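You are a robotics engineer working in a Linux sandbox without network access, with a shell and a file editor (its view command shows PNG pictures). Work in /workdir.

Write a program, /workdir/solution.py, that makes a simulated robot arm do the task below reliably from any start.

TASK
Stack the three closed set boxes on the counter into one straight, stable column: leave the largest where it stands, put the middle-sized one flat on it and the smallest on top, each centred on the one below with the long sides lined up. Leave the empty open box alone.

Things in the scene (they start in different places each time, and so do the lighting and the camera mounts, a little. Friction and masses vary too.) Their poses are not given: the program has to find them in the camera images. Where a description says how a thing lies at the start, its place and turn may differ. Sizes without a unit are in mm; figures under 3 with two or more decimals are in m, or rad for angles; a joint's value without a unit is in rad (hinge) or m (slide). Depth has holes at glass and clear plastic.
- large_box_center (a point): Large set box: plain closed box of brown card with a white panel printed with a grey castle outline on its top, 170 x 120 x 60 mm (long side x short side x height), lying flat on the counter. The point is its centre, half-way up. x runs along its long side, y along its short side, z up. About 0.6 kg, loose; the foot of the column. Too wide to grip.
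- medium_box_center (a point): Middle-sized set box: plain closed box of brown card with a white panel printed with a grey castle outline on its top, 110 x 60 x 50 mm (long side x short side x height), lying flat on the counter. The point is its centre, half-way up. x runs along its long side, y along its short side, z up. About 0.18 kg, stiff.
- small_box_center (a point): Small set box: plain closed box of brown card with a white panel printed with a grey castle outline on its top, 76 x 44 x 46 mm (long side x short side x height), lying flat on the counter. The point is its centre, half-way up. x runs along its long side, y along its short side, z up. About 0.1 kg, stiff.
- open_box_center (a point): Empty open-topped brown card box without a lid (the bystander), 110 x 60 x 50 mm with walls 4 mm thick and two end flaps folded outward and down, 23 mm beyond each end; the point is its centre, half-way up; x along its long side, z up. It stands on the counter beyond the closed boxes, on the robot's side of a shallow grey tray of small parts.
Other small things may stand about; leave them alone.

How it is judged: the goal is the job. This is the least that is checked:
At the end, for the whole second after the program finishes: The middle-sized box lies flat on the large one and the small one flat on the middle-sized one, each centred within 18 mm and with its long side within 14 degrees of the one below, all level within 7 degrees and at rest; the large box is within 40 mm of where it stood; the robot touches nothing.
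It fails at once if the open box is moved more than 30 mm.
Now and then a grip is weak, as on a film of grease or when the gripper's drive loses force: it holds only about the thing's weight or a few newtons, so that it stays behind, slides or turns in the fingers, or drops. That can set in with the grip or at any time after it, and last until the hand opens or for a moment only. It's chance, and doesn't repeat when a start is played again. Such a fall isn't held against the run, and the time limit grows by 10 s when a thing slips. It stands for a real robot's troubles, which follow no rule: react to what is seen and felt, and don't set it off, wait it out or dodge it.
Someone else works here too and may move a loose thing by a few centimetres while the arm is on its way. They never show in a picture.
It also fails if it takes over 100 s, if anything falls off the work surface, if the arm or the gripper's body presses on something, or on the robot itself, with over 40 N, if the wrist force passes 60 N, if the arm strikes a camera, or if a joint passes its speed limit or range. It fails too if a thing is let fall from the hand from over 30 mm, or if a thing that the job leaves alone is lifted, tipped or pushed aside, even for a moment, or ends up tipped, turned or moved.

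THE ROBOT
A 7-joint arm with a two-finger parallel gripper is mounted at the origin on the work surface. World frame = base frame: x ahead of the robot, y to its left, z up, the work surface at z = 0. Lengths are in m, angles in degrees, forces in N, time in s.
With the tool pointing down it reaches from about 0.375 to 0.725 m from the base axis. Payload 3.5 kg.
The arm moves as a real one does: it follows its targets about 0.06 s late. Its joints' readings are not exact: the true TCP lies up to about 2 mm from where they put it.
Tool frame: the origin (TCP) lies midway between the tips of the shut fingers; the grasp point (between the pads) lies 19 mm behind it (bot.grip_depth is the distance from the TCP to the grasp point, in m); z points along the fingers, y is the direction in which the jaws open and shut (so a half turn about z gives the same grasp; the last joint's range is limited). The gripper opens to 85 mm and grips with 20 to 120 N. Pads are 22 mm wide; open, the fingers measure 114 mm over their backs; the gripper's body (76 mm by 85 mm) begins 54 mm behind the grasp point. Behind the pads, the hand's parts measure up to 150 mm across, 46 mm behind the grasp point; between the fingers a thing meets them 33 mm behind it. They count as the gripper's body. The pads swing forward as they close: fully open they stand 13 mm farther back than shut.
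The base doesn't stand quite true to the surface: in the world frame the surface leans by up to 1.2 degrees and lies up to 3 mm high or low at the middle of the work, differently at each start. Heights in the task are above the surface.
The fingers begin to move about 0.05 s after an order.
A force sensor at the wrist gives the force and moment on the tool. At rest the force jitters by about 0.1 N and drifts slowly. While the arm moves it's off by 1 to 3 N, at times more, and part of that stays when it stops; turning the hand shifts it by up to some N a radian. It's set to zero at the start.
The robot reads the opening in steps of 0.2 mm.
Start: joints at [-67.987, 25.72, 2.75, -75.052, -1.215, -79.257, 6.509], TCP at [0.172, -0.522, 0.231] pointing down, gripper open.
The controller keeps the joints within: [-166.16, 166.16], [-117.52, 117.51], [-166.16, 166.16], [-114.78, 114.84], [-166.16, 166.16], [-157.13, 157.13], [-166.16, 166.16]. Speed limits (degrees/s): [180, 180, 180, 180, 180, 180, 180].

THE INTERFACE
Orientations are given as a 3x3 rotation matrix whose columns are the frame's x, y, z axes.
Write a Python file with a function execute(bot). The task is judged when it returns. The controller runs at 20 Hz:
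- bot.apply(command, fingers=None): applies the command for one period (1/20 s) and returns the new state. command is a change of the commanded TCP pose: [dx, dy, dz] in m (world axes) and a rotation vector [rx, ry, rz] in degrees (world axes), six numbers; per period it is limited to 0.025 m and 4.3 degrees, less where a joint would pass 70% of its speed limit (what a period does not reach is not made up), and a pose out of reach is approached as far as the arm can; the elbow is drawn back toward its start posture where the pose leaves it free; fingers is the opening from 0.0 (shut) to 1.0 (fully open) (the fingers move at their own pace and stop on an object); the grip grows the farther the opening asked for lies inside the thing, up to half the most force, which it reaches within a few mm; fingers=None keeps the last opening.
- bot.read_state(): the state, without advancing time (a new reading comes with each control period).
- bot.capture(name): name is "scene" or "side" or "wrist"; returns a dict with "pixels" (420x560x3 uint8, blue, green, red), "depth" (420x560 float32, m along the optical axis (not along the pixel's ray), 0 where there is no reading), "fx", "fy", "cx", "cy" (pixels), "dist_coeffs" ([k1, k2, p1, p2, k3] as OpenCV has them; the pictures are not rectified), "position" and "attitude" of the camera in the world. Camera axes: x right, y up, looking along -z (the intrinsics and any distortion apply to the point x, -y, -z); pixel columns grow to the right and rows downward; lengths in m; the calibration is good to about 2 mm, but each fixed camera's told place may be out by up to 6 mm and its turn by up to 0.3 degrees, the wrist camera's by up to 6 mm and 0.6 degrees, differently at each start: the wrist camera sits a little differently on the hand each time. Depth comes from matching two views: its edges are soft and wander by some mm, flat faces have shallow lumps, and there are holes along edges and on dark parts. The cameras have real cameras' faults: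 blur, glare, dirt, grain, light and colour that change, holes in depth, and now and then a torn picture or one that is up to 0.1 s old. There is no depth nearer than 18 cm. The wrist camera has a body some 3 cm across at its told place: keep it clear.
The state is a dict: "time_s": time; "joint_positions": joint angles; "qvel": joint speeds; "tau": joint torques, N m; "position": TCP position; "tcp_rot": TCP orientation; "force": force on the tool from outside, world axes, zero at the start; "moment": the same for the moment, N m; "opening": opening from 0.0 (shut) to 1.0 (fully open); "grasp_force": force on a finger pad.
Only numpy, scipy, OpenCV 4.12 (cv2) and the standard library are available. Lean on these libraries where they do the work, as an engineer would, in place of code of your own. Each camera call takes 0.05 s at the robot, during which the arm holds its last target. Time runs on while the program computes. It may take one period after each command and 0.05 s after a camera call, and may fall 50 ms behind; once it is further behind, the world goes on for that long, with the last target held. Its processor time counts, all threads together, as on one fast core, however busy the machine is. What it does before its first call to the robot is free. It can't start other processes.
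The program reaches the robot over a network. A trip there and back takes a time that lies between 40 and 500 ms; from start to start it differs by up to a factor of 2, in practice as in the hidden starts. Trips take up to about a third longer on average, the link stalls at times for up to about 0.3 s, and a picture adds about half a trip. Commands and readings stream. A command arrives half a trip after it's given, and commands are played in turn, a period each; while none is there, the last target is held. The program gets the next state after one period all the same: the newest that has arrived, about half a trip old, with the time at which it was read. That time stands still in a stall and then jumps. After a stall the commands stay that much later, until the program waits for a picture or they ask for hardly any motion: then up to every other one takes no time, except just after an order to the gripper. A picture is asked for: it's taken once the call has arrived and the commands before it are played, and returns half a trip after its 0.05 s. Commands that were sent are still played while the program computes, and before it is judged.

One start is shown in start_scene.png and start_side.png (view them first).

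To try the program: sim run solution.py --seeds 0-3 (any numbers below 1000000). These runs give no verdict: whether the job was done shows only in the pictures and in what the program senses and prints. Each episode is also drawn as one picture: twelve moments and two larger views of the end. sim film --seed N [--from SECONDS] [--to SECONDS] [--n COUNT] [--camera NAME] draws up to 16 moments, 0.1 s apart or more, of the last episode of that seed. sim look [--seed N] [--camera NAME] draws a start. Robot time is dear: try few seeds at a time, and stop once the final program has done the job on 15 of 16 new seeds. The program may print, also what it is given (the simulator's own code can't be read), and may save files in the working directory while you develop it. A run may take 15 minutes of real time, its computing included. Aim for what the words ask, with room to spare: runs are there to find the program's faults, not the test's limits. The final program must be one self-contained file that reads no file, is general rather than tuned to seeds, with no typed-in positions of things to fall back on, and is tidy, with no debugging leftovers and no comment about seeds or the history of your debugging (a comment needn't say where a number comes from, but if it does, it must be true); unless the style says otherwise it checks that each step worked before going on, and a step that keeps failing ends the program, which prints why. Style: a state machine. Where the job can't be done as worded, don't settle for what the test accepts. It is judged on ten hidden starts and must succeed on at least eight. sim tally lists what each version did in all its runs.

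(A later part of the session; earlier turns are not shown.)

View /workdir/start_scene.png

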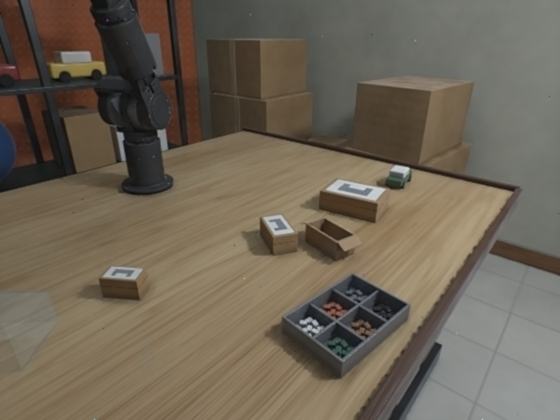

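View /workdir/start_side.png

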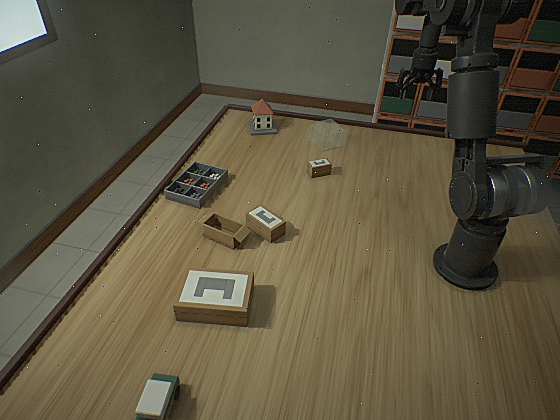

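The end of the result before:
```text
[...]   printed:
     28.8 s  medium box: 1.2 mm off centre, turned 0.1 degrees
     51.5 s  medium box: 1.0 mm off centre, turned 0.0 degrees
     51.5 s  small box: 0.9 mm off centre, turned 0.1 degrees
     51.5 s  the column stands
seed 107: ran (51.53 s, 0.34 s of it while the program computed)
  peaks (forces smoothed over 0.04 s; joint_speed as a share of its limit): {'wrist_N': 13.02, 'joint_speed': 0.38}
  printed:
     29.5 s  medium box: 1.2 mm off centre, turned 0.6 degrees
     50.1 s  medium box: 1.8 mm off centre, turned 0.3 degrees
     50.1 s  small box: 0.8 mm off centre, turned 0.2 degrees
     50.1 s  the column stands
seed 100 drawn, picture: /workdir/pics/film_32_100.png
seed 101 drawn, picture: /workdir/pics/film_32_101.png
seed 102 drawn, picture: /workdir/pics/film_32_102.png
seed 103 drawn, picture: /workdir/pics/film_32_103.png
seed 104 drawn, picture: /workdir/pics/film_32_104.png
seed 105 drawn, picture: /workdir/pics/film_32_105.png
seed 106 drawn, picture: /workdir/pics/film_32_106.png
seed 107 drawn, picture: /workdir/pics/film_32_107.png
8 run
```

```bash
cd /workdir; cat > ends.py <<'E'
import cv2,glob,sys,numpy as np
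ims=[]
for s in range(int(sys.argv[1]),int(sys.argv[2])+1):
    im=cv2.imread(sorted(glob.glob(f'pics/film_*_{s}.png'))[-1])
    row=np.hstack([np.vstack([im[:225,:300],im[450:675,900:]]),im[675:1125,150:450],im[675:1125,600:1100]]); cv2.putText(row,str(s),(305,40),0,1,(0,255,0),2); ims.append(row)
cv2.imwrite('ends.png',np.vstack([np.hstack(ims[i:i+2]) for i in range(0,len(ims),2)]))
E
python ends.py 100 107
```

View /workdir/ends.png

```bash
cd /workdir; sed -n '/^class Job/,$p' solution.py
```

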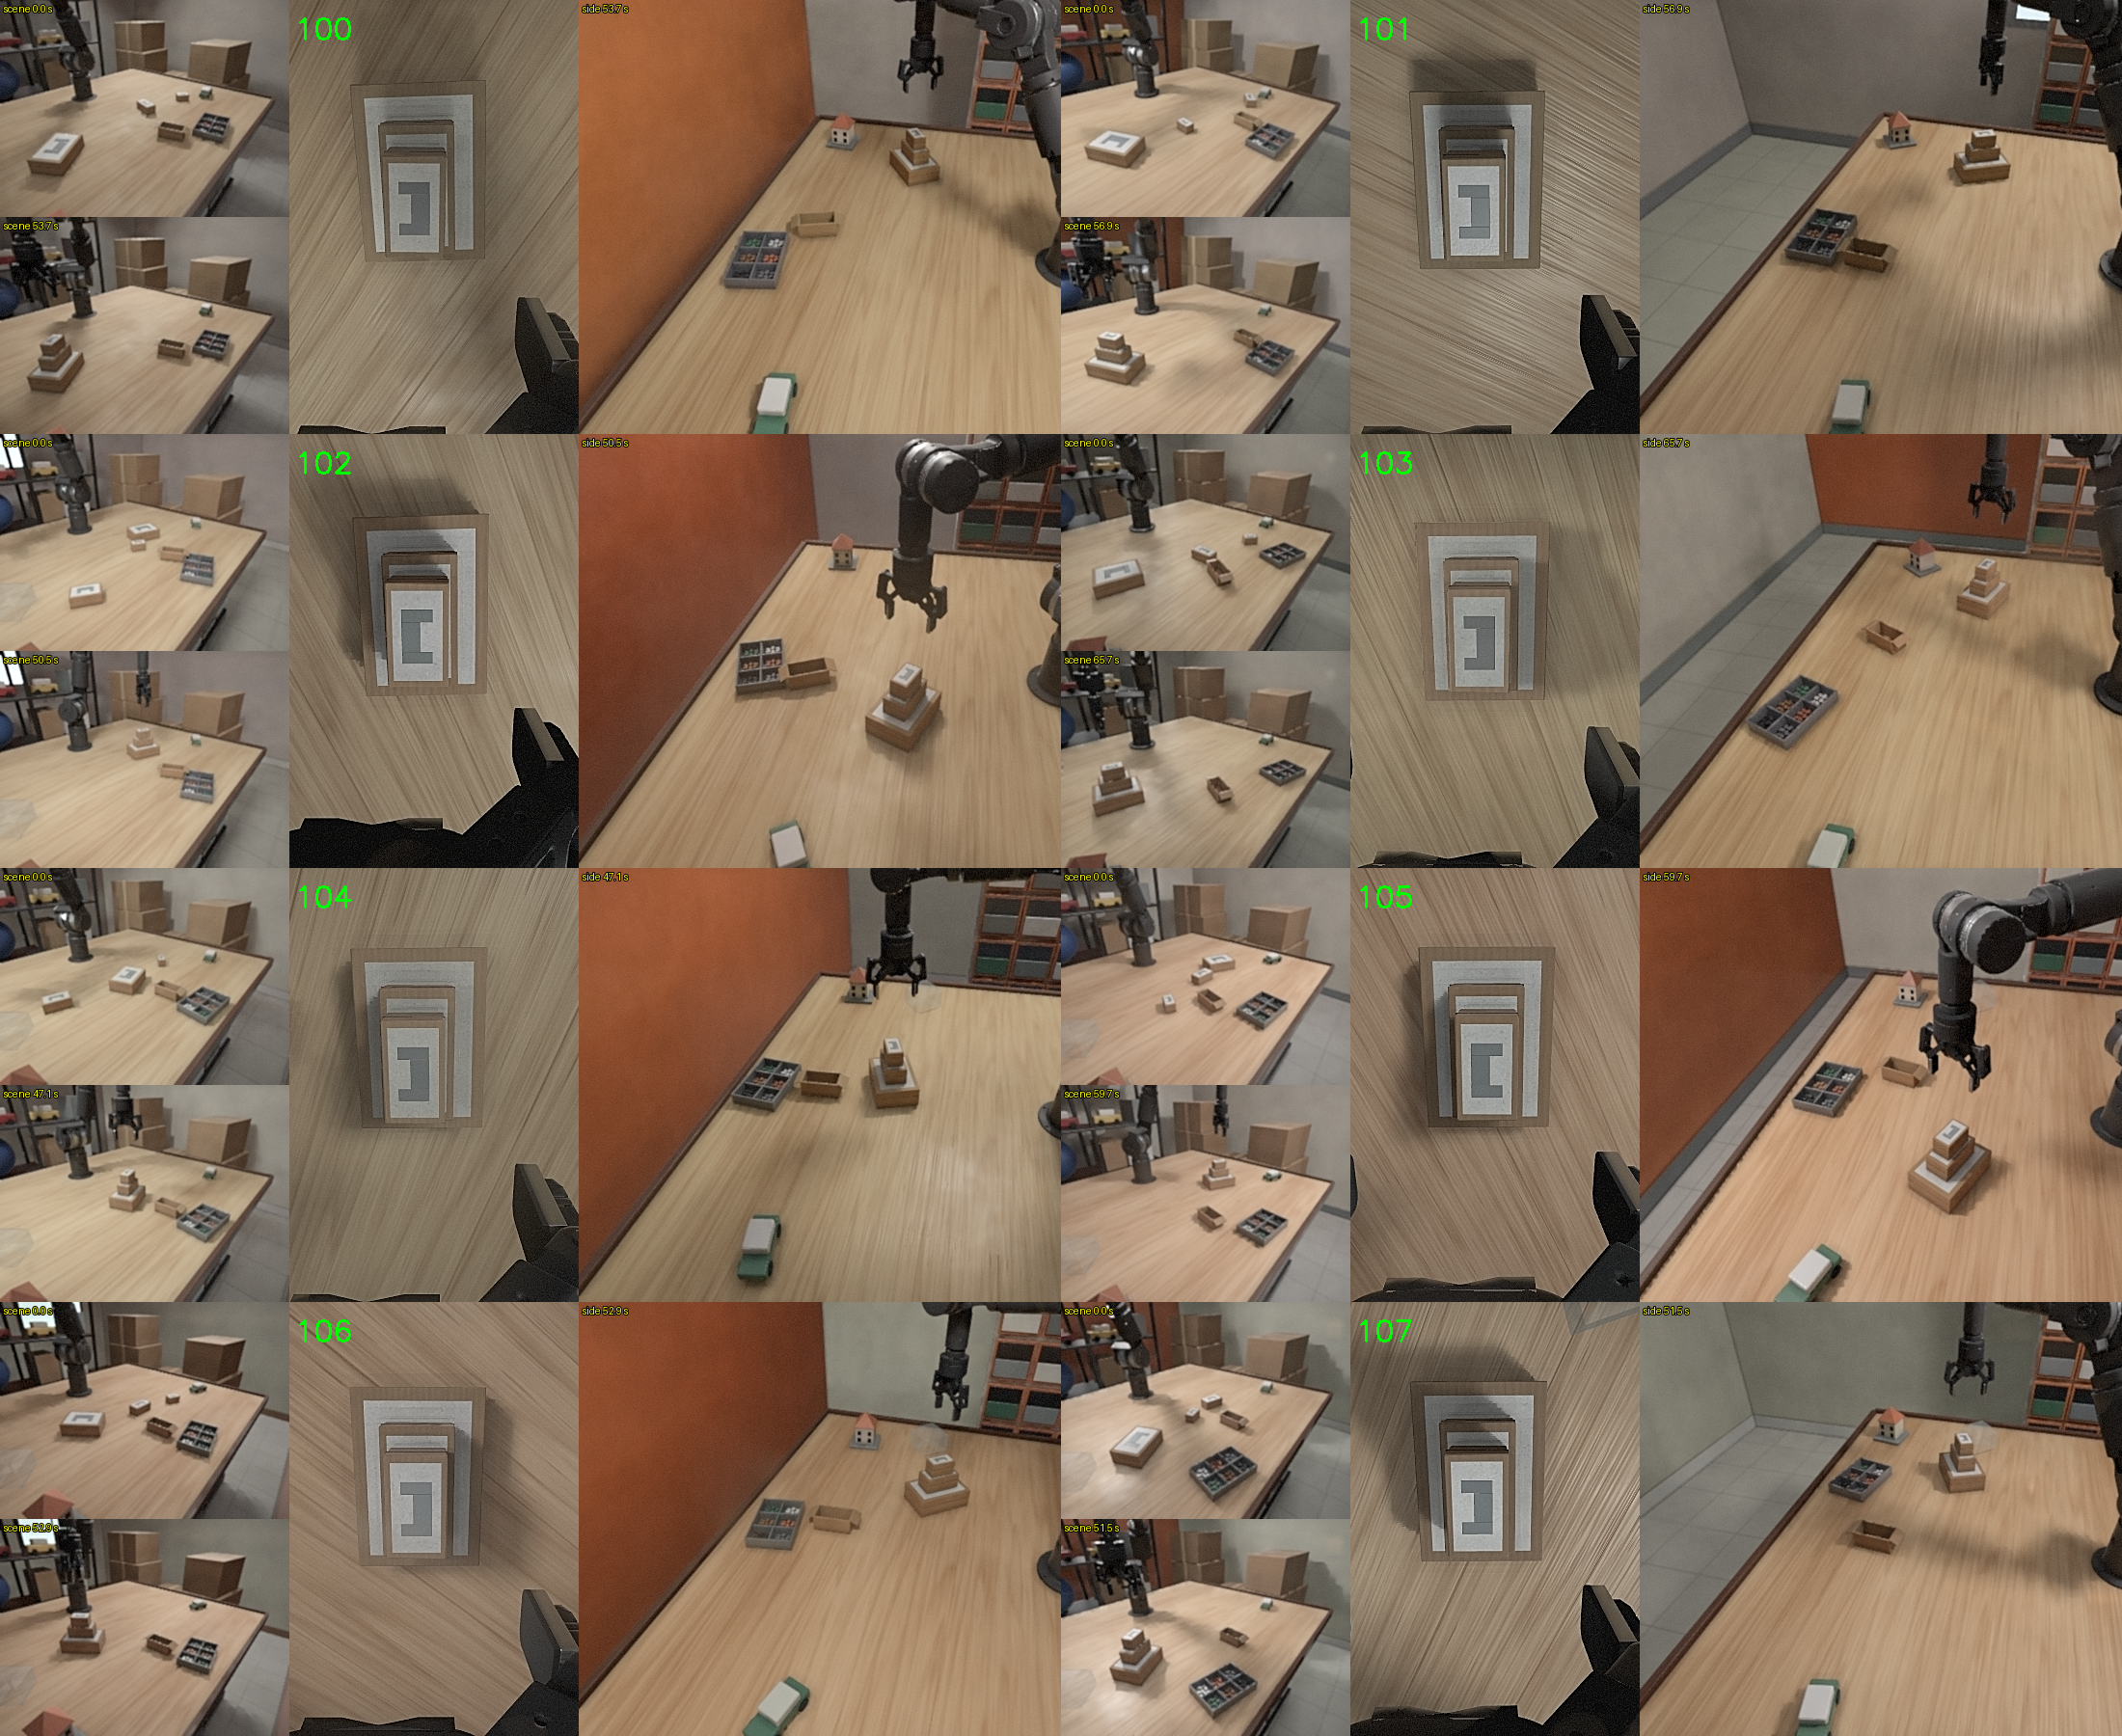

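```text
class Job:
    """Each state is a method that returns the next state, or None when the column stands.

        survey -> calibrate -> aim -> grasp -> lift -> carry -> align -> lower -> release
               -> inspect -> aim (the next box, or the same one again) | done

    A state that finds its step has not worked raises a Setback, which is counted:
        weak or sliding grip            put_back -> grasp | aim
        bump or dropped box             recover -> survey | carry
        base not under the hand         find_base -> carry
        box on its side or hemmed in    aim_aside -> grasp -> lift -> set_aside -> aim
    """

    def __init__(self, bot):
        self.arm = Arm(bot)
        self.boxes = {}
        self.name = "medium"            # the box being worked on
        self.grip = None
        self.plane = np.zeros(3)        # the counter in the robot's frame
        self.camera_shift = None        # correction of the wrist camera's place, hand axes
        self.overview = []              # the fixed cameras' views at the last survey
        self.dropped = set()            # boxes that may no longer be the right way up
        self.setbacks = Counter()

    def run(self):
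        state = self.survey
        while state is not None:
            try:
                state = state()
                continue
            except Setback as setback:
                reason, resume = str(setback), setback.resume
            except Interrupted as interruption:
                reason, resume = str(interruption), self.recover
            self.report(f"{state.__name__} ({self.name} box): {reason}")
            self.setbacks[state, self.name] += 1
            if resume is None or self.setbacks[state, self.name] >= MAX_TRIES:
                self.report(f"stopped with the column unfinished: {reason}")
                return
            state = resume
        self.report("the column stands")

    # helpers

    @property
    def box(self):
        return self.boxes[self.name]

    @property
    def base(self):
        return self.boxes[BASE_OF[self.name]]

    def report(self, text):
        print(f"{self.arm.time:5.1f} s  {text}")

    def point(self, xy, level):
        """The point at `level` above the counter, in the robot's frame."""
        return np.r_[xy, xy @ self.plane[:2] + self.plane[2] + level]

    def rise_to(self, level):
        self.arm.rise(self.point(self.arm.position[:2], level)[2])

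    def travel_level(self):
        """A TCP level at which the hand, with or without a box, is clear of the other boxes."""
        return max(box.level for box in self.boxes.values()) + 0.08

    def hover(self, box, yaw=None):
        """Bring the empty hand to its looking place above `box`."""
        arm = self.arm
        goal = self.point(box.xy, max(box.level + LOOK_GAP, self.travel_level()))
        yaw = arm.yaw_along(box.xy, box.yaw) if yaw is None else yaw
        if np.linalg.norm(arm.position[:2] - box.xy) > 0.005:
            self.rise_to(self.travel_level())
        if np.linalg.norm(arm.position - goal) > 0.012 or abs(yaw - arm.yaw) > 0.1:
            arm.move(goal, yaw)

    def fixed_views(self):
        return [View(self.arm.capture(camera)) for camera in ("scene", "side")]

    def look(self):
        """Take a wrist view, and with it set the counter's height where the hand is."""
        shift = (0, 0) if self.camera_shift is None else turn(self.arm.yaw) @ self.camera_shift
        view = View(self.arm.capture("wrist"), shift)
        xy = self.arm.position[:2]
        self.plane[2] = view.counter_z(xy) - xy @ self.plane[:2]
        return view

    def measure(self, view, name, resume):
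        """Update box `name` from a wrist view, searching around where it was last seen."""
        last = self.boxes[name]
        box = find_box([view], last.size, last.level, last.xy, 0.06)
        if visible_match(view, box) < MIN_WRIST_MATCH:
            raise Setback(f"the {name} box is not where it was", resume)
        box.yaw = self.arm.yaw + wrap(box.yaw - self.arm.yaw, np.pi)
        self.boxes[name] = box
        return box

    def measure_from_above(self):
        """Measure the box being worked on from straight above it; returns the view."""
        for _ in range(2):
            self.hover(self.box)
            view = self.look()
            box = self.measure(view, self.name, self.survey)
            if np.linalg.norm(box.xy - self.arm.position[:2]) < 0.025:
                break
        return view

    def lies_on_side(self, view):
        """Tell from its height whether a dropped box is on its side, and record how it lies."""
        if self.name not in self.dropped:
            return False
        box, flat = self.box, SIZES[self.name]
        height = box.size[2] + top_face(view, box)[1]
        size = min((flat, on_side(flat)), key=lambda size: abs(size[2] - height))
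        self.boxes[self.name] = replace(box, size=size, level=box.underside + size[2])
        return size != flat

    def reach_over(self, grip):
        """Bring the fingers, opened for `grip`, to just over the top of its box."""
        self.grip, box = grip, grip.box
        box.yaw = self.arm.yaw_along(box.xy, box.yaw)
        self.arm.step(opening=grip.opening)
        goal = self.point(box.to_world((grip.shift, 0)), box.level + CHECK_GAP)
        if self.arm.move(goal, box.yaw, speed=0.2) > 0.002 and self.arm.move(goal, box.yaw) > 0.004:
            raise Setback("the box is out of reach", self.aim)

    def is_under_fingers(self):
        panel = find_panel(self.look(), self.grip.box)
        return panel is not None and (abs(panel[:2]) < (0.006, 0.003)).all()

    def held_panel(self):
        """The panel of the held box, relative to where it belongs in the hand."""
        view, grip = self.look(), self.grip
        tcp, yaw = self.arm.position, self.arm.yaw
        xy = tcp[:2] - turn(yaw) @ (grip.shift, 0)
        level = tcp[2] - view.counter_z(xy) - grip.height + grip.box.size[2]
        return find_panel(view, Box(grip.box.size, xy, yaw, level))

    def sits_as_gripped(self):
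        """Whether the wrist camera confirms that the box has not slid or turned in the hand."""
        panel = None if self.grip.panel is None else self.held_panel()
        return panel is not None and (abs(panel - self.grip.panel) < (0.002, 0.002, 0.0013)).all()

    def over_base(self, gap):
        """TCP position and yaw that hold the box centred `gap` above its base."""
        yaw = self.arm.yaw_along(self.base.xy, self.base.yaw)
        xy = self.base.xy + turn(yaw) @ (self.grip.shift, 0)
        return self.point(xy, self.base.level + gap + self.grip.height), yaw

    def take_away(self):
        """The state in which the held box travels."""
        return self.set_aside if self.grip.aside else self.carry

    # states: the usual way

    def survey(self):
        """Find all three boxes, on the counter or, later on, also on each other."""
        first = not self.boxes
        views = self.overview = self.fixed_views()
        if first:
            self.plane = np.mean([view.plane for view in views], axis=0)
            self.arm.lean = Rotation.from_rotvec([self.plane[1], -self.plane[0], 0])
        else:
            views = views + [self.look()]

        found = {}
        for name, flat in SIZES.items():
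            others, options = list(found.values()), []
            for size in (flat, on_side(flat)) if name in self.dropped else (flat,):
                options.append(find_box(views, size, size[2], (0.45, 0), (0.3, 0.65), others))
                if not first:
                    options += [find_box(views, size, other.level + size[2], other.xy, 0.08)
                                for other in others]
            found[name] = max(options, key=lambda box: box.score)
            if found[name].score < MIN_FIXED_SCORE:
                raise Setback(f"the {name} box is not seen lying on a long face", self.survey)
        self.boxes = found
        if found["medium"].rests_on(found["large"]):
            return self.inspect
        self.name = "medium"
        return self.calibrate if self.camera_shift is None else self.aim

    def calibrate(self):
        """Find the wrist camera's offset from how a box seems to move as the hand turns.

        The third look repeats the first, to make sure the box itself did not move.
        """
        yaw = self.arm.yaw_along(self.box.xy, self.box.yaw)
        turned = yaw - np.copysign(np.pi / 2, yaw - azimuth(self.box.xy))
        seen = []
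        for heading in (yaw, turned, yaw):
            self.hover(self.box, heading)
            seen.append(self.measure(self.look(), self.name, self.survey).xy)
        shift = np.linalg.solve(turn(turned) - turn(yaw), (seen[0] + seen[2]) / 2 - seen[1])
        if np.linalg.norm(seen[2] - seen[0]) > 0.004 or np.linalg.norm(shift) > 0.014:
            raise Setback("the looks from two sides disagree", self.calibrate)
        self.camera_shift = shift
        return self.aim

    def aim(self):
        """Measure the box from above and bring the fingers down to just over its top."""
        view = self.measure_from_above()
        if self.lies_on_side(view):
            raise Setback("the box lies on its side", self.aim_aside)
        grip = plan_grip(view, self.box)
        if grip.clearance < MIN_CLEARANCE:
            raise Setback("there is no room for the fingers", self.aim_aside)
        self.reach_over(grip)
        if self.name in self.dropped and not shows_panel(view, self.box):
            self.report(f"the {self.name} box landed upside down and is stacked that way")
        elif not self.is_under_fingers():
            raise Setback("the box is not under the fingers", self.aim)
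        return self.grasp

    def grasp(self):
        """Go down around the box and close on it."""
        arm, grip, box = self.arm, self.grip, self.grip.box
        goal = self.point(box.to_world((grip.shift, 0)), box.level - GRIP_DEPTH)
        speed = 0.02 if grip.aside else 0.05
        arm.move(goal, box.yaw, speed=speed, bump=NEAR_BUMP_FORCE)
        if not arm.close_fingers(box.size[1]):
            raise Setback("the fingers did not close on the box's width", self.recover)
        grip.shift = box.to_local(arm.position[:2])[0]
        grip.height = arm.position[2] - self.point(box.xy, box.underside)[2]
        grip.panel = None if grip.aside else self.held_panel()
        return self.lift

    def lift(self):
        """Raise the box a little and see that it came along."""
        self.arm.move(self.arm.position + (0, 0, TRIAL_LIFT), speed=0.04)
        if self.grip.panel is not None and not self.sits_as_gripped():
            raise Setback("the box slides in the fingers", self.put_back)
        if self.arm.state["grasp_force"] < MIN_GRIP_FORCE:
            raise Setback("the grip is weak", self.put_back)
        return self.take_away()

    def carry(self):
        """Lift the box above everything on the way and take it over its base."""
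        goal, yaw = self.over_base(HOVER_GAP)
        self.rise_to(self.base.level + HOVER_GAP + self.grip.height)
        self.arm.move(goal, yaw, speed=CARRY_SPEED)
        return self.align

    def align(self):
        """Measure the base past the held box, until the hand is over its centre."""
        for _ in range(MAX_TRIES):
            self.measure(self.look(), BASE_OF[self.name], self.find_base)
            goal, yaw = self.over_base(HOVER_GAP)
            if np.linalg.norm((goal - self.arm.position)[:2]) < 0.01 and abs(yaw - self.arm.yaw) < 0.1:
                return self.lower
            self.arm.move(goal, yaw, speed=0.1)
        raise Setback("the hand does not come to rest over the base", self.find_base)

    def lower(self):
        """Set the box down. One that has slid may hang low, and goes by feel from higher up."""
        sound = self.sits_as_gripped()
        gap = GRIP_DEPTH if sound else GRIP_DEPTH + FEEL_GAP
        self.arm.move(*self.over_base(gap), speed=0.08, bump=NEAR_BUMP_FORCE)
        if sound and self.sits_as_gripped():
            self.arm.move(*self.over_base(FEEL_GAP), speed=0.06, bump=NEAR_BUMP_FORCE)
        else:
            self.report(f"the {self.name} box may have slid in the fingers: lowering it by feel")
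        if not self.arm.feel_down(self.over_base(0)[0][2]):
            raise Setback("nothing carries the box", self.carry)
        return self.release

    def release(self):
        """Let go and back straight up."""
        if not self.arm.open_fingers(MAX_OPENING):
            raise Setback("the fingers did not open", self.release)
        size = self.box.size
        self.boxes[self.name] = replace(self.base, size=size, level=self.base.level + size[2])
        self.rise_to(self.box.level + LOOK_GAP)
        return self.inspect

    def inspect(self):
        """Measure the column from above, and choose the box that is missing or askew."""
        column = ["large"]
        for name, base in BASE_OF.items():
            if base in column and self.boxes[name].rests_on(self.boxes[base]):
                column.append(name)
        self.hover(self.boxes[column[-1]])
        view = self.look()
        for name in column:
            self.measure(view, name, self.survey)

        for name in column[1:]:
            self.name = name
            box, base, on_top = self.box, self.base, name == column[-1]
            errors = np.array([np.linalg.norm(box.xy - base.xy), abs(wrap(box.yaw - base.yaw, np.pi)),
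                               top_face(view, box)[0] if on_top else 0.0])
            self.report(f"{name} box: {errors[0] * 1000:.1f} mm off centre, "
                        f"turned {np.degrees(errors[1]):.1f} degrees")
            can_redo = on_top and self.arm.time < LATE
            if (errors > TOLERANCE * (1 if can_redo else 2)).any():
                raise Setback("the box lies askew", self.aim if on_top else None)
            if on_top and self.lies_on_side(view):
                raise Setback("the box lies on its side", self.aim_aside)
        self.name = "small"
        return None if "small" in column else self.aim

    # states: recovery

    def put_back(self):
        """Set a badly held box down where it was picked, to grip it afresh."""
        grip, box = self.grip, self.grip.box
        self.arm.feel_down(self.point(box.xy, box.underside + grip.height)[2])
        self.arm.open_fingers(grip.opening)
        if grip.aside or self.is_under_fingers():
            return self.grasp
        self.rise_to(box.level + LOOK_GAP)
        return self.aim

    def recover(self):
        """Back away upward after a bump or a drop."""
        self.arm.settle(self.arm.position)
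        if self.arm.held_width is not None:
            self.arm.rise(self.arm.position[2] + 0.02)
            return self.take_away()
        self.dropped.add(self.name)
        if self.grip is not None:
            self.arm.open_fingers(self.grip.opening)
        self.rise_to(self.travel_level() + 0.08)
        return self.survey

    def find_base(self):
        """Look with the fixed cameras for a base that the wrist camera has lost."""
        base = find_box(self.fixed_views(), self.base.size, self.base.level, self.base.xy, 0.15)
        if base.score < MIN_FIXED_SCORE:
            raise Setback("its base is not seen", self.find_base)
        self.boxes[BASE_OF[self.name]] = base
        return self.carry

    def aim_aside(self):
        """Aim to move a box to a free place and, if it is on its side, to roll it lid up.

        The small box is too low to be rolled with a finger under it, so that takes its ends.
        """
        view = self.measure_from_above()
        box, fits_lengthwise = self.box, self.box.size[0] < MAX_OPENING
        grips = [plan_grip(view, box.crosswise())] if fits_lengthwise else []
        grips = [grip for grip in grips + [plan_grip(view, box)] if grip.clearance >= MIN_CLEARANCE]
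        if not grips:
            raise Setback("there is no room for the fingers", self.aim)
        grip = grips[0]
        self.reach_over(grip)
        grip.aside = True
        if box.size != SIZES[self.name] and (grip.box.size != box.size or not fits_lengthwise):
            grip.roll = np.arctan2(box.size[1], box.size[2]) + OVERTIP
            grip.heading = lid_direction(view, box) + np.pi - grip.box.yaw
        return self.grasp

    def nearest_free_place(self):
        """The free place that the held box gets to soonest, and the hand's yaw there."""
        options = []
        for xy, direction in free_places(self.overview, self.box):
            twist = wrap(direction - self.grip.heading - azimuth(xy))
            if abs(twist) < MAX_TWIST:
                yaw = azimuth(xy) + twist
                distance = np.linalg.norm(xy - self.arm.position[:2])
                options.append((max(distance / CARRY_SPEED, abs(yaw - self.arm.yaw) / TURN_RATE), xy, yaw))
        if not options:
            raise Setback("there is no free place to set the box aside", None)
        return min(options, key=lambda option: option[0])[1:]

    def set_aside(self):
        """Set the box down on bare counter; if rolled, on its edge, so that it tips over."""
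        arm, grip = self.arm, self.grip
        xy, yaw = self.nearest_free_place()
        toward = turn(grip.heading)[:, 0]
        tilt = grip.roll * np.array([-toward[1], toward[0], 0])
        to_edge = abs(toward) @ grip.box.size[:2] / 2 - grip.shift * toward[0]
        down = grip.height * np.cos(grip.roll) + to_edge * np.sin(grip.roll)    # TCP level at contact

        self.rise_to(self.travel_level())
        arm.move(self.point(xy, self.travel_level()), yaw, tilt, CARRY_SPEED)
        arm.move(self.point(xy, down + GRIP_DEPTH), yaw, tilt, CARRY_SPEED)
        if arm.move(self.point(xy, down + FEEL_GAP), yaw, tilt, 0.05, NEAR_BUMP_FORCE) > 0.005:
            raise Setback("the free place is out of reach", self.set_aside)
        if not arm.feel_down(self.point(xy, down)[2]):
            raise Setback("nothing carries the box", self.set_aside)
        arm.open_fingers(grip.box.size[1] + 0.008)
        arm.wait(0.3)
        arm.move(arm.position - 0.06 * arm.state["tcp_rot"][:, 2], yaw, tilt, speed=0.1)

        size = SIZES[self.name] if grip.roll else self.box.size
        long_side = yaw + (np.pi / 2 if grip.box.size != self.box.size else 0)
        self.boxes[self.name] = Box(size, xy, long_side, size[2])
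        arm.move(self.point(xy, self.travel_level()), arm.yaw_along(xy, long_side))
        return self.aim


def execute(bot):
    cv2.setNumThreads(1)
    Job(bot).run()
```

```bash
cd /workdir; mk(){ (cat solution.py devtail.py inject.py; echo "WHICH='$1';DIST=$2") > $3; }
mk small 0.22 d2.py; sim run d2.py --seeds 8,14
```

```text
seed 8: ran (91.56 s, 0.83 s of it while the program computed)
  peaks (forces smoothed over 0.04 s; joint_speed as a share of its limit): {'wrist_N': 12.74, 'joint_speed': 0.64}; upsets: ['medium_box was moved 16 mm at 2.9 s']
  printed:
     27.8 s  medium box: 2.2 mm off centre, turned 1.2 degrees
    forced drop 37.5333 [0.42914259 0.23419721 0.18255144]
     38.1 s  carry (small box): the box slipped out of the fingers
     43.7 s  medium box: 2.1 mm off centre, turned 1.1 degrees
     46.0 s  aim (small box): the box lies on its side
     90.0 s  medium box: 2.8 mm off centre, turned 1.6 degrees
     90.0 s  small box: 1.9 mm off centre, turned 1.9 degrees
     90.0 s  the column stands
    data/r_1799217597565.pkl lag 0.31 shift [-0.0003551  -0.00063943]
    survey@0.0 calibrate@0.5 aim@9.3 grasp@11.8 lift@14.8 carry@15.9 align@19.4 lower@19.7 release@25.3 inspect@27.5 aim@27.8 grasp@31.8 lift@34.6 carry@35.9 recover@38.1 survey@40.9 inspect@41.7 aim@43.7 aim_aside@46.0 grasp@48.7 lift@52.6 set_aside@53.6 aim@69.8 grasp@73.2 lift@76.2 carry@77.3 align@81.3 lower@81.6 release@87.2 inspect@89.6
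    PLAN 72,0,84 ai:-0.4,1.4,0.9 gr:-0.3,1.3,0.7 li:-0.4,1.3,0.7 lo:-0.1,0.9,0.8 lo:-0.1,0.9,0.9 PLAN 85,0,68 ai:-0.6,1.2,1.2 gr:-0.9,1.1,1.1 li:-0.8,1.0,1.1 PLAN 1000,0,85 PLAN 1000,0,70 PLAN 1000,0,68 ai:-0.5,1.3,1.2 gr:-0.6,1.0,1.1 li:-0.6,0.9,1.0 lo:-0.1,1.3,1.1 lo:-0.3,1.2,1.2
seed 14: ran (99.66 s, 0.97 s of it while the program computed)
  peaks (forces smoothed over 0.04 s; joint_speed as a share of its limit): {'wrist_N': 22.05, 'joint_speed': 0.62}
  printed:
     29.6 s  medium box: 1.2 mm off centre, turned 0.5 degrees
    forced drop 40.675 [0.57539434 0.0487853  0.18224393]
     41.3 s  carry (small box): the box slipped out of the fingers
     47.3 s  medium box: 0.9 mm off centre, turned 0.6 degrees
     51.0 s  aim (small box): the box lies on its side
     98.1 s  medium box: 1.6 mm off centre, turned 0.1 degrees
     98.1 s  small box: 1.4 mm off centre, turned 1.1 degrees
     98.1 s  the column stands
    data/r_1799217610723.pkl lag 0.34 shift [0.00052601 0.0013282 ]
    survey@0.0 calibrate@0.6 aim@9.0 grasp@11.3 lift@14.4 carry@15.7 align@20.3 lower@20.9 release@26.9 inspect@29.2 aim@29.6 grasp@33.8 lift@37.1 carry@38.3 recover@41.3 survey@44.5 inspect@45.6 aim@47.3 aim_aside@51.0 grasp@53.8 lift@57.8 set_aside@58.7 aim@75.2 grasp@79.0 lift@82.6 carry@83.8 align@88.8 lower@89.2 release@95.4 inspect@97.7
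    PLAN 70,0,84 ai:-1.0,-0.4,1.2 gr:-1.4,-1.0,1.1 li:-1.3,-1.0,1.0 lo:-1.0,-1.1,1.2 lo:-1.1,-1.0,1.2 PLAN 15,0,68 ai:-0.9,-0.8,1.6 gr:-1.4,-1.1,1.4 li:-1.3,-1.1,1.4 PLAN 77,0,85 PLAN 39,0,70 PLAN 1000,0,68 ai:-0.4,0.1,1.4 gr:-0.6,-0.5,1.3 li:-0.6,-0.6,1.2 lo:-0.0,-0.2,1.5 lo:-0.2,-0.2,1.4
seed 8 drawn, picture: /workdir/pics/film_34_8.png
seed 14 drawn, picture: /workdir/pics/film_34_14.png
2 run
```

```bash
cd /workdir; sim run solution.py --seeds 108-115 | grep -v drawn; python ends.py 108 115; sim tally
```

View /workdir/ends.png

```text
seed 108: ran (49.93 s, 0.48 s of it while the program computed)
  peaks (forces smoothed over 0.04 s; joint_speed as a share of its limit): {'wrist_N': 15.78, 'joint_speed': 0.39}; upsets: ['medium_box was moved 27 mm at 3.5 s']
  printed:
     28.7 s  medium box: 1.4 mm off centre, turned 0.4 degrees
     48.5 s  medium box: 2.1 mm off centre, turned 0.4 degrees
     48.5 s  small box: 1.2 mm off centre, turned 2.0 degrees
     48.5 s  the column stands
seed 109: ran (54.68 s, 0.31 s of it while the program computed)
  peaks (forces smoothed over 0.04 s; joint_speed as a share of its limit): {'wrist_N': 12.99, 'joint_speed': 0.55}
  printed:
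     28.9 s  medium box: 1.3 mm off centre, turned 0.2 degrees
     53.2 s  medium box: 0.9 mm off centre, turned 0.3 degrees
     53.2 s  small box: 0.5 mm off centre, turned 1.2 degrees
     53.2 s  the column stands
seed 110: ran (50.07 s, 0.41 s of it while the program computed)
  peaks (forces smoothed over 0.04 s; joint_speed as a share of its limit): {'wrist_N': 15.41, 'joint_speed': 0.4}
  printed:
     26.8 s  medium box: 1.8 mm off centre, turned 0.2 degrees
     48.7 s  medium box: 2.7 mm off centre, turned 1.1 degrees
     48.7 s  small box: 1.2 mm off centre, turned 1.3 degrees
     48.7 s  the column stands
seed 111: ran (54.16 s, 0.34 s of it while the program computed)
  peaks (forces smoothed over 0.04 s; joint_speed as a share of its limit): {'wrist_N': 22.2, 'joint_speed': 0.4}
  printed:
     28.6 s  medium box: 0.9 mm off centre, turned 0.2 degrees
     52.7 s  medium box: 1.8 mm off centre, turned 0.1 degrees
     52.7 s  small box: 0.5 mm off centre, turned 0.2 degrees
     52.7 s  the column stands
seed 112: ran (48.21 s, 0.33 s of it while the program computed)
  peaks (forces smoothed over 0.04 s; joint_speed as a share of its limit): {'wrist_N': 13.15, 'joint_speed': 0.38}
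  printed:
     26.0 s  medium box: 0.8 mm off centre, turned 0.0 degrees
     46.9 s  medium box: 1.0 mm off centre, turned 0.5 degrees
     46.9 s  small box: 1.0 mm off centre, turned 0.8 degrees
     46.9 s  the column stands
seed 113: ran (47.98 s, 0.46 s of it while the program computed)
  peaks (forces smoothed over 0.04 s; joint_speed as a share of its limit): {'wrist_N': 9.78, 'joint_speed': 0.47}
  printed:
     26.3 s  medium box: 2.5 mm off centre, turned 0.9 degrees
     46.6 s  medium box: 1.8 mm off centre, turned 0.7 degrees
     46.6 s  small box: 1.7 mm off centre, turned 0.4 degrees
     46.6 s  the column stands
seed 114: ran (58.97 s, 0.36 s of it while the program computed)
  peaks (forces smoothed over 0.04 s; joint_speed as a share of its limit): {'wrist_N': 15.45, 'joint_speed': 0.39}
  printed:
     15.0 s  lift (medium box): the box slides in the fingers
     34.9 s  medium box: 1.2 mm off centre, turned 0.1 degrees
     57.5 s  medium box: 1.4 mm off centre, turned 0.1 degrees
     57.5 s  small box: 1.4 mm off centre, turned 1.3 degrees
     57.5 s  the column stands
seed 115: ran (51.06 s, 0.3 s of it while the program computed)
  peaks (forces smoothed over 0.04 s; joint_speed as a share of its limit): {'wrist_N': 15.63, 'joint_speed': 0.6}
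  printed:
     29.5 s  medium box: 0.9 mm off centre, turned 0.6 degrees
     49.6 s  medium box: 1.8 mm off centre, turned 0.1 degrees
     49.6 s  small box: 0.2 mm off centre, turned 1.5 degrees
     49.6 s  the column stands
8 run
versions 1-2: 8 runs
version 3, dev.py: 4 runs, on seeds 3-6; peak wrist force 14 N, highest fall 0 mm, largest shift of a thing to be left alone 0 mm
version 4, d1.py: 1 runs, on seeds 7; peak wrist force 15 N, highest fall 93 mm, largest shift of a thing to be left alone 0 mm
version 5, d2.py: 1 runs, on seeds 8; peak wrist force 10 N, highest fall 132 mm, largest shift of a thing to be left alone 0 mm
version 6, d3.py: 1 runs, on seeds 9; peak wrist force 20 N, highest fall 38 mm, largest shift of a thing to be left alone 0 mm
version 7, d4.py: 1 runs, on seeds 10; peak wrist force 14 N, highest fall 38 mm, largest shift of a thing to be left alone 0 mm
version 8, d2.py: 2 runs, on seeds 8-9; peak wrist force 12 N, highest fall 133 mm, largest shift of a thing to be left alone 0 mm
version 9, d2.py: 1 runs, on seeds 8; peak wrist force 12 N, highest fall 113 mm, largest shift of a thing to be left alone 0 mm
version 10, d3.py: 1 runs, on seeds 11; peak wrist force 10 N, highest fall 0 mm, largest shift of a thing to be left alone 0 mm
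version 11, d4.py: 2 runs, on seeds 12-13; peak wrist force 18 N, highest fall 38 mm, largest shift of a thing to be left alone 0 mm
version 12, d4.py: 2 runs, on seeds 12-13; peak wrist force 21 N, highest fall 38 mm, largest shift of a thing to be left alone 0 mm
version 13, solution.py as it stands: 16 runs, on seeds 100-115; peak wrist force 22 N, highest fall 0 mm, largest shift of a thing to be left alone 0 mm
version 14, d2.py: 2 runs, on seeds 8,14; peak wrist force 22 N, highest fall 130 mm, largest shift of a thing to be left alone 0 mm
```

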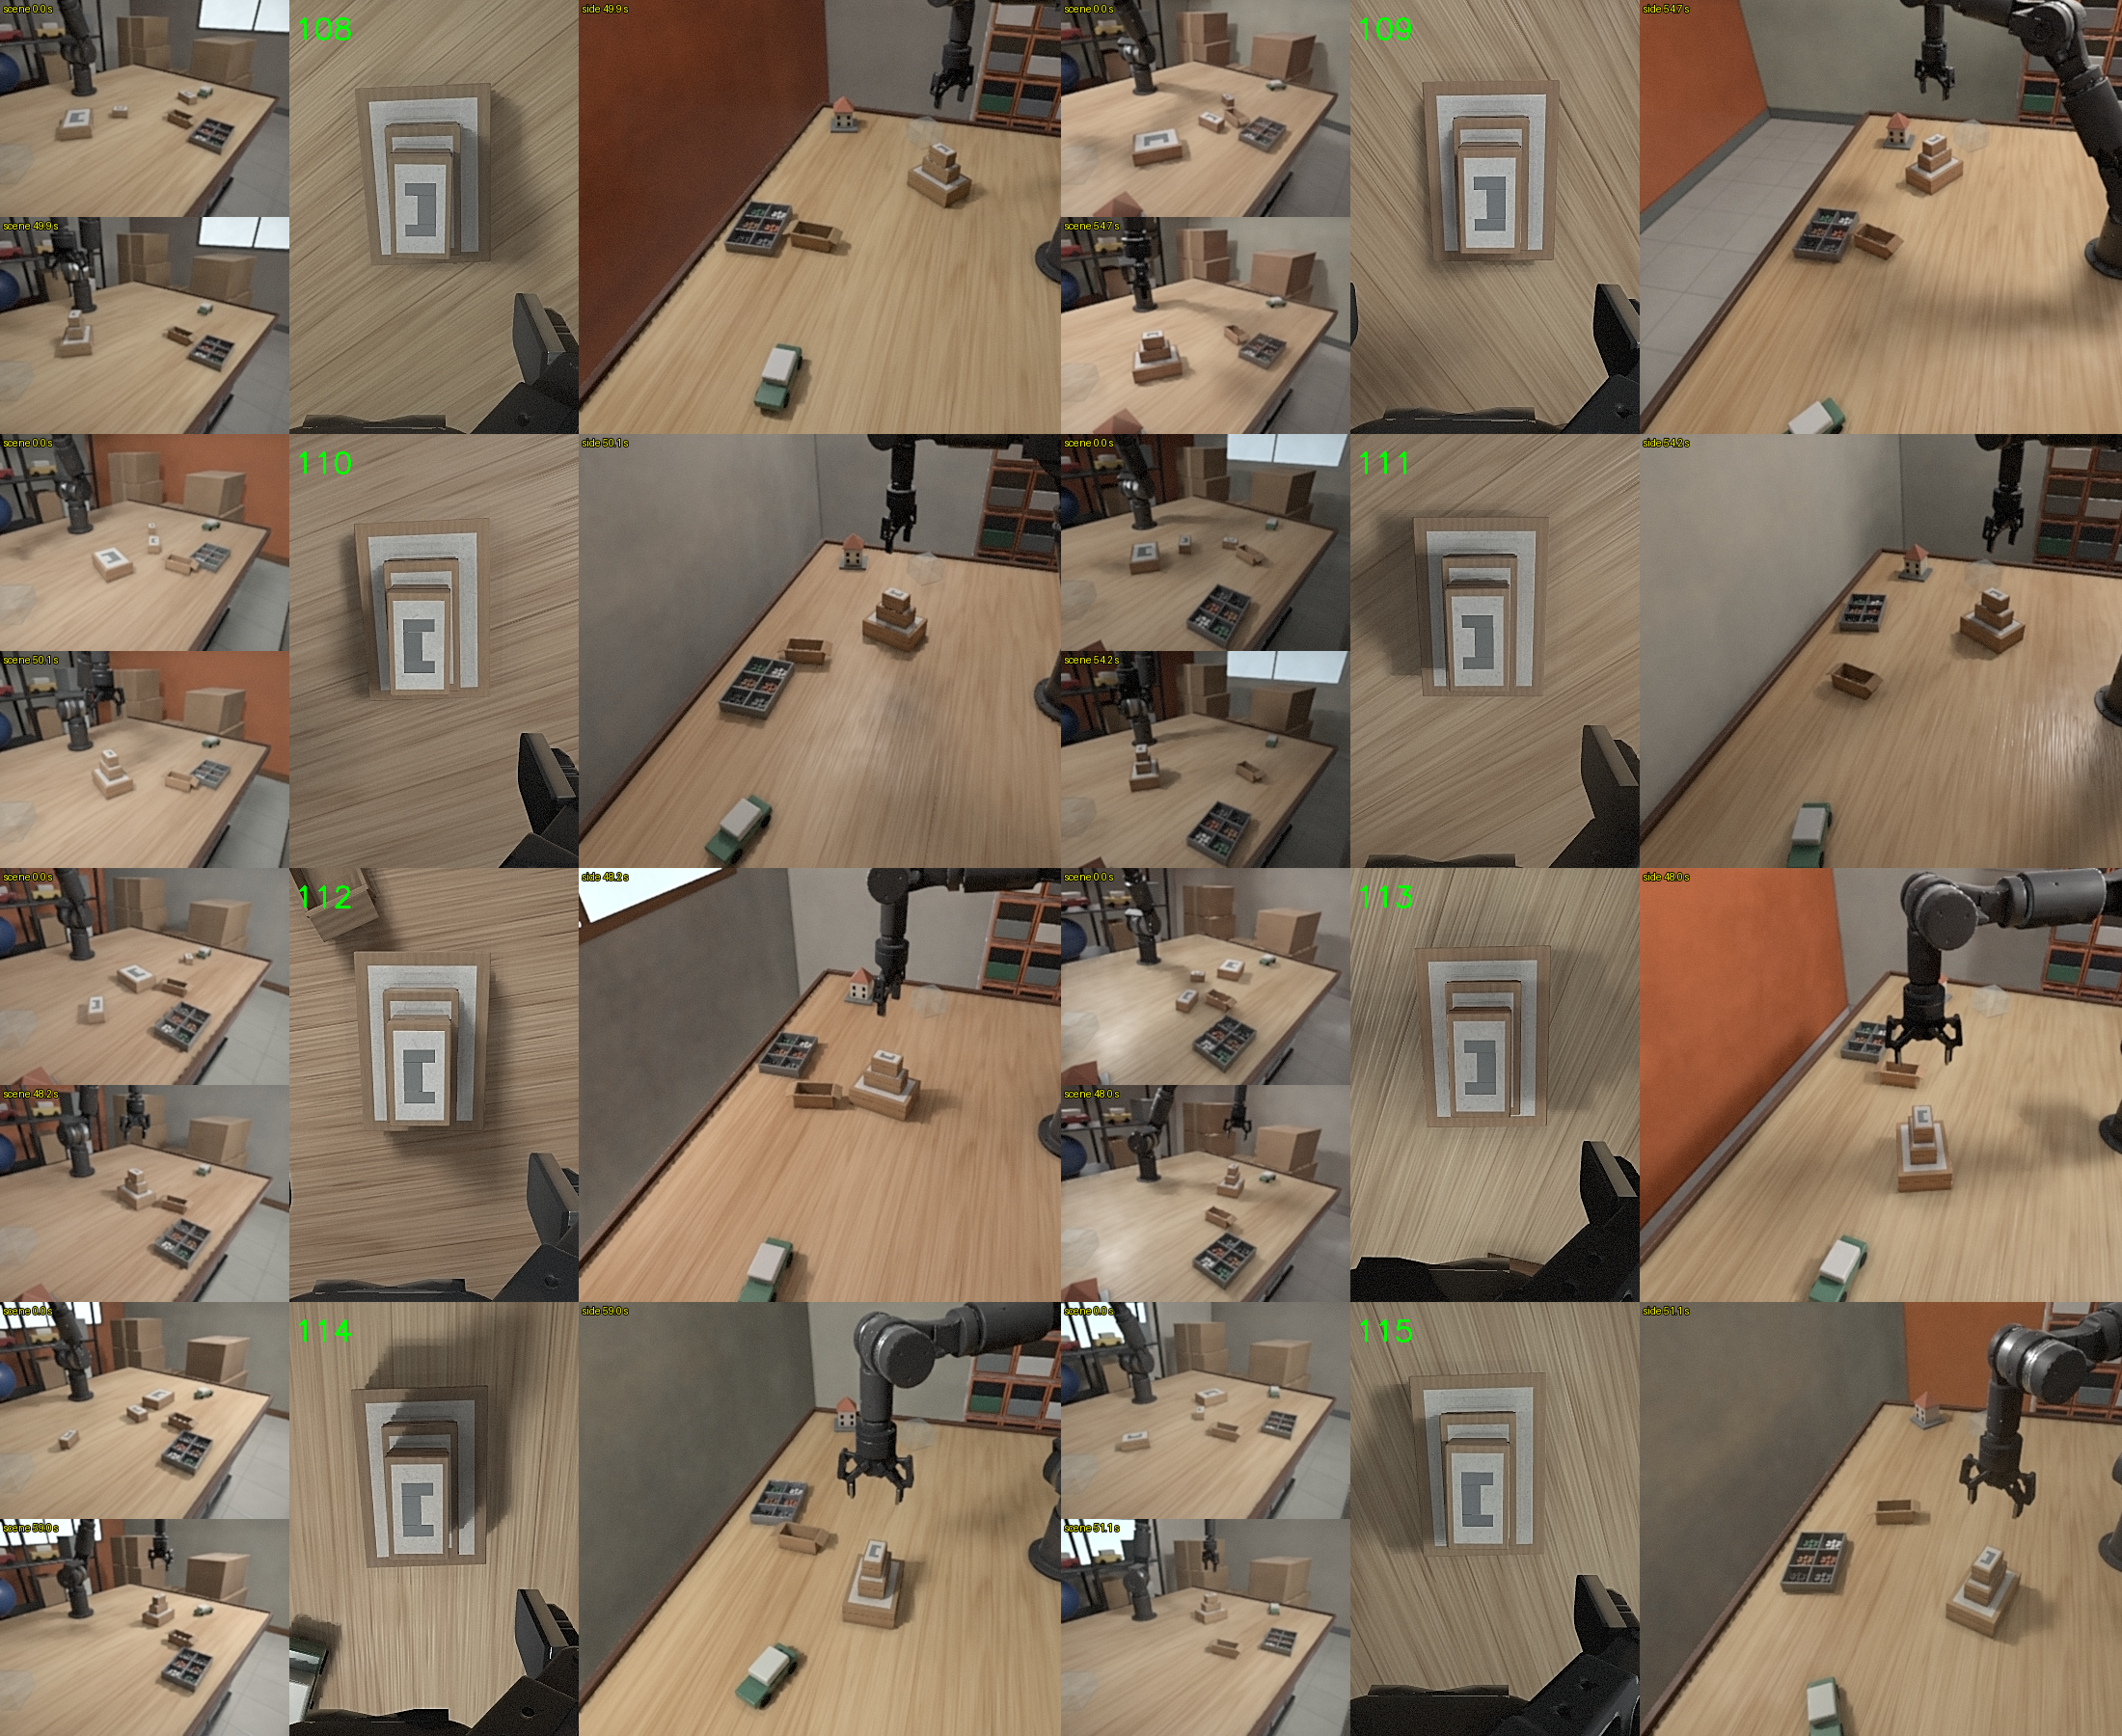

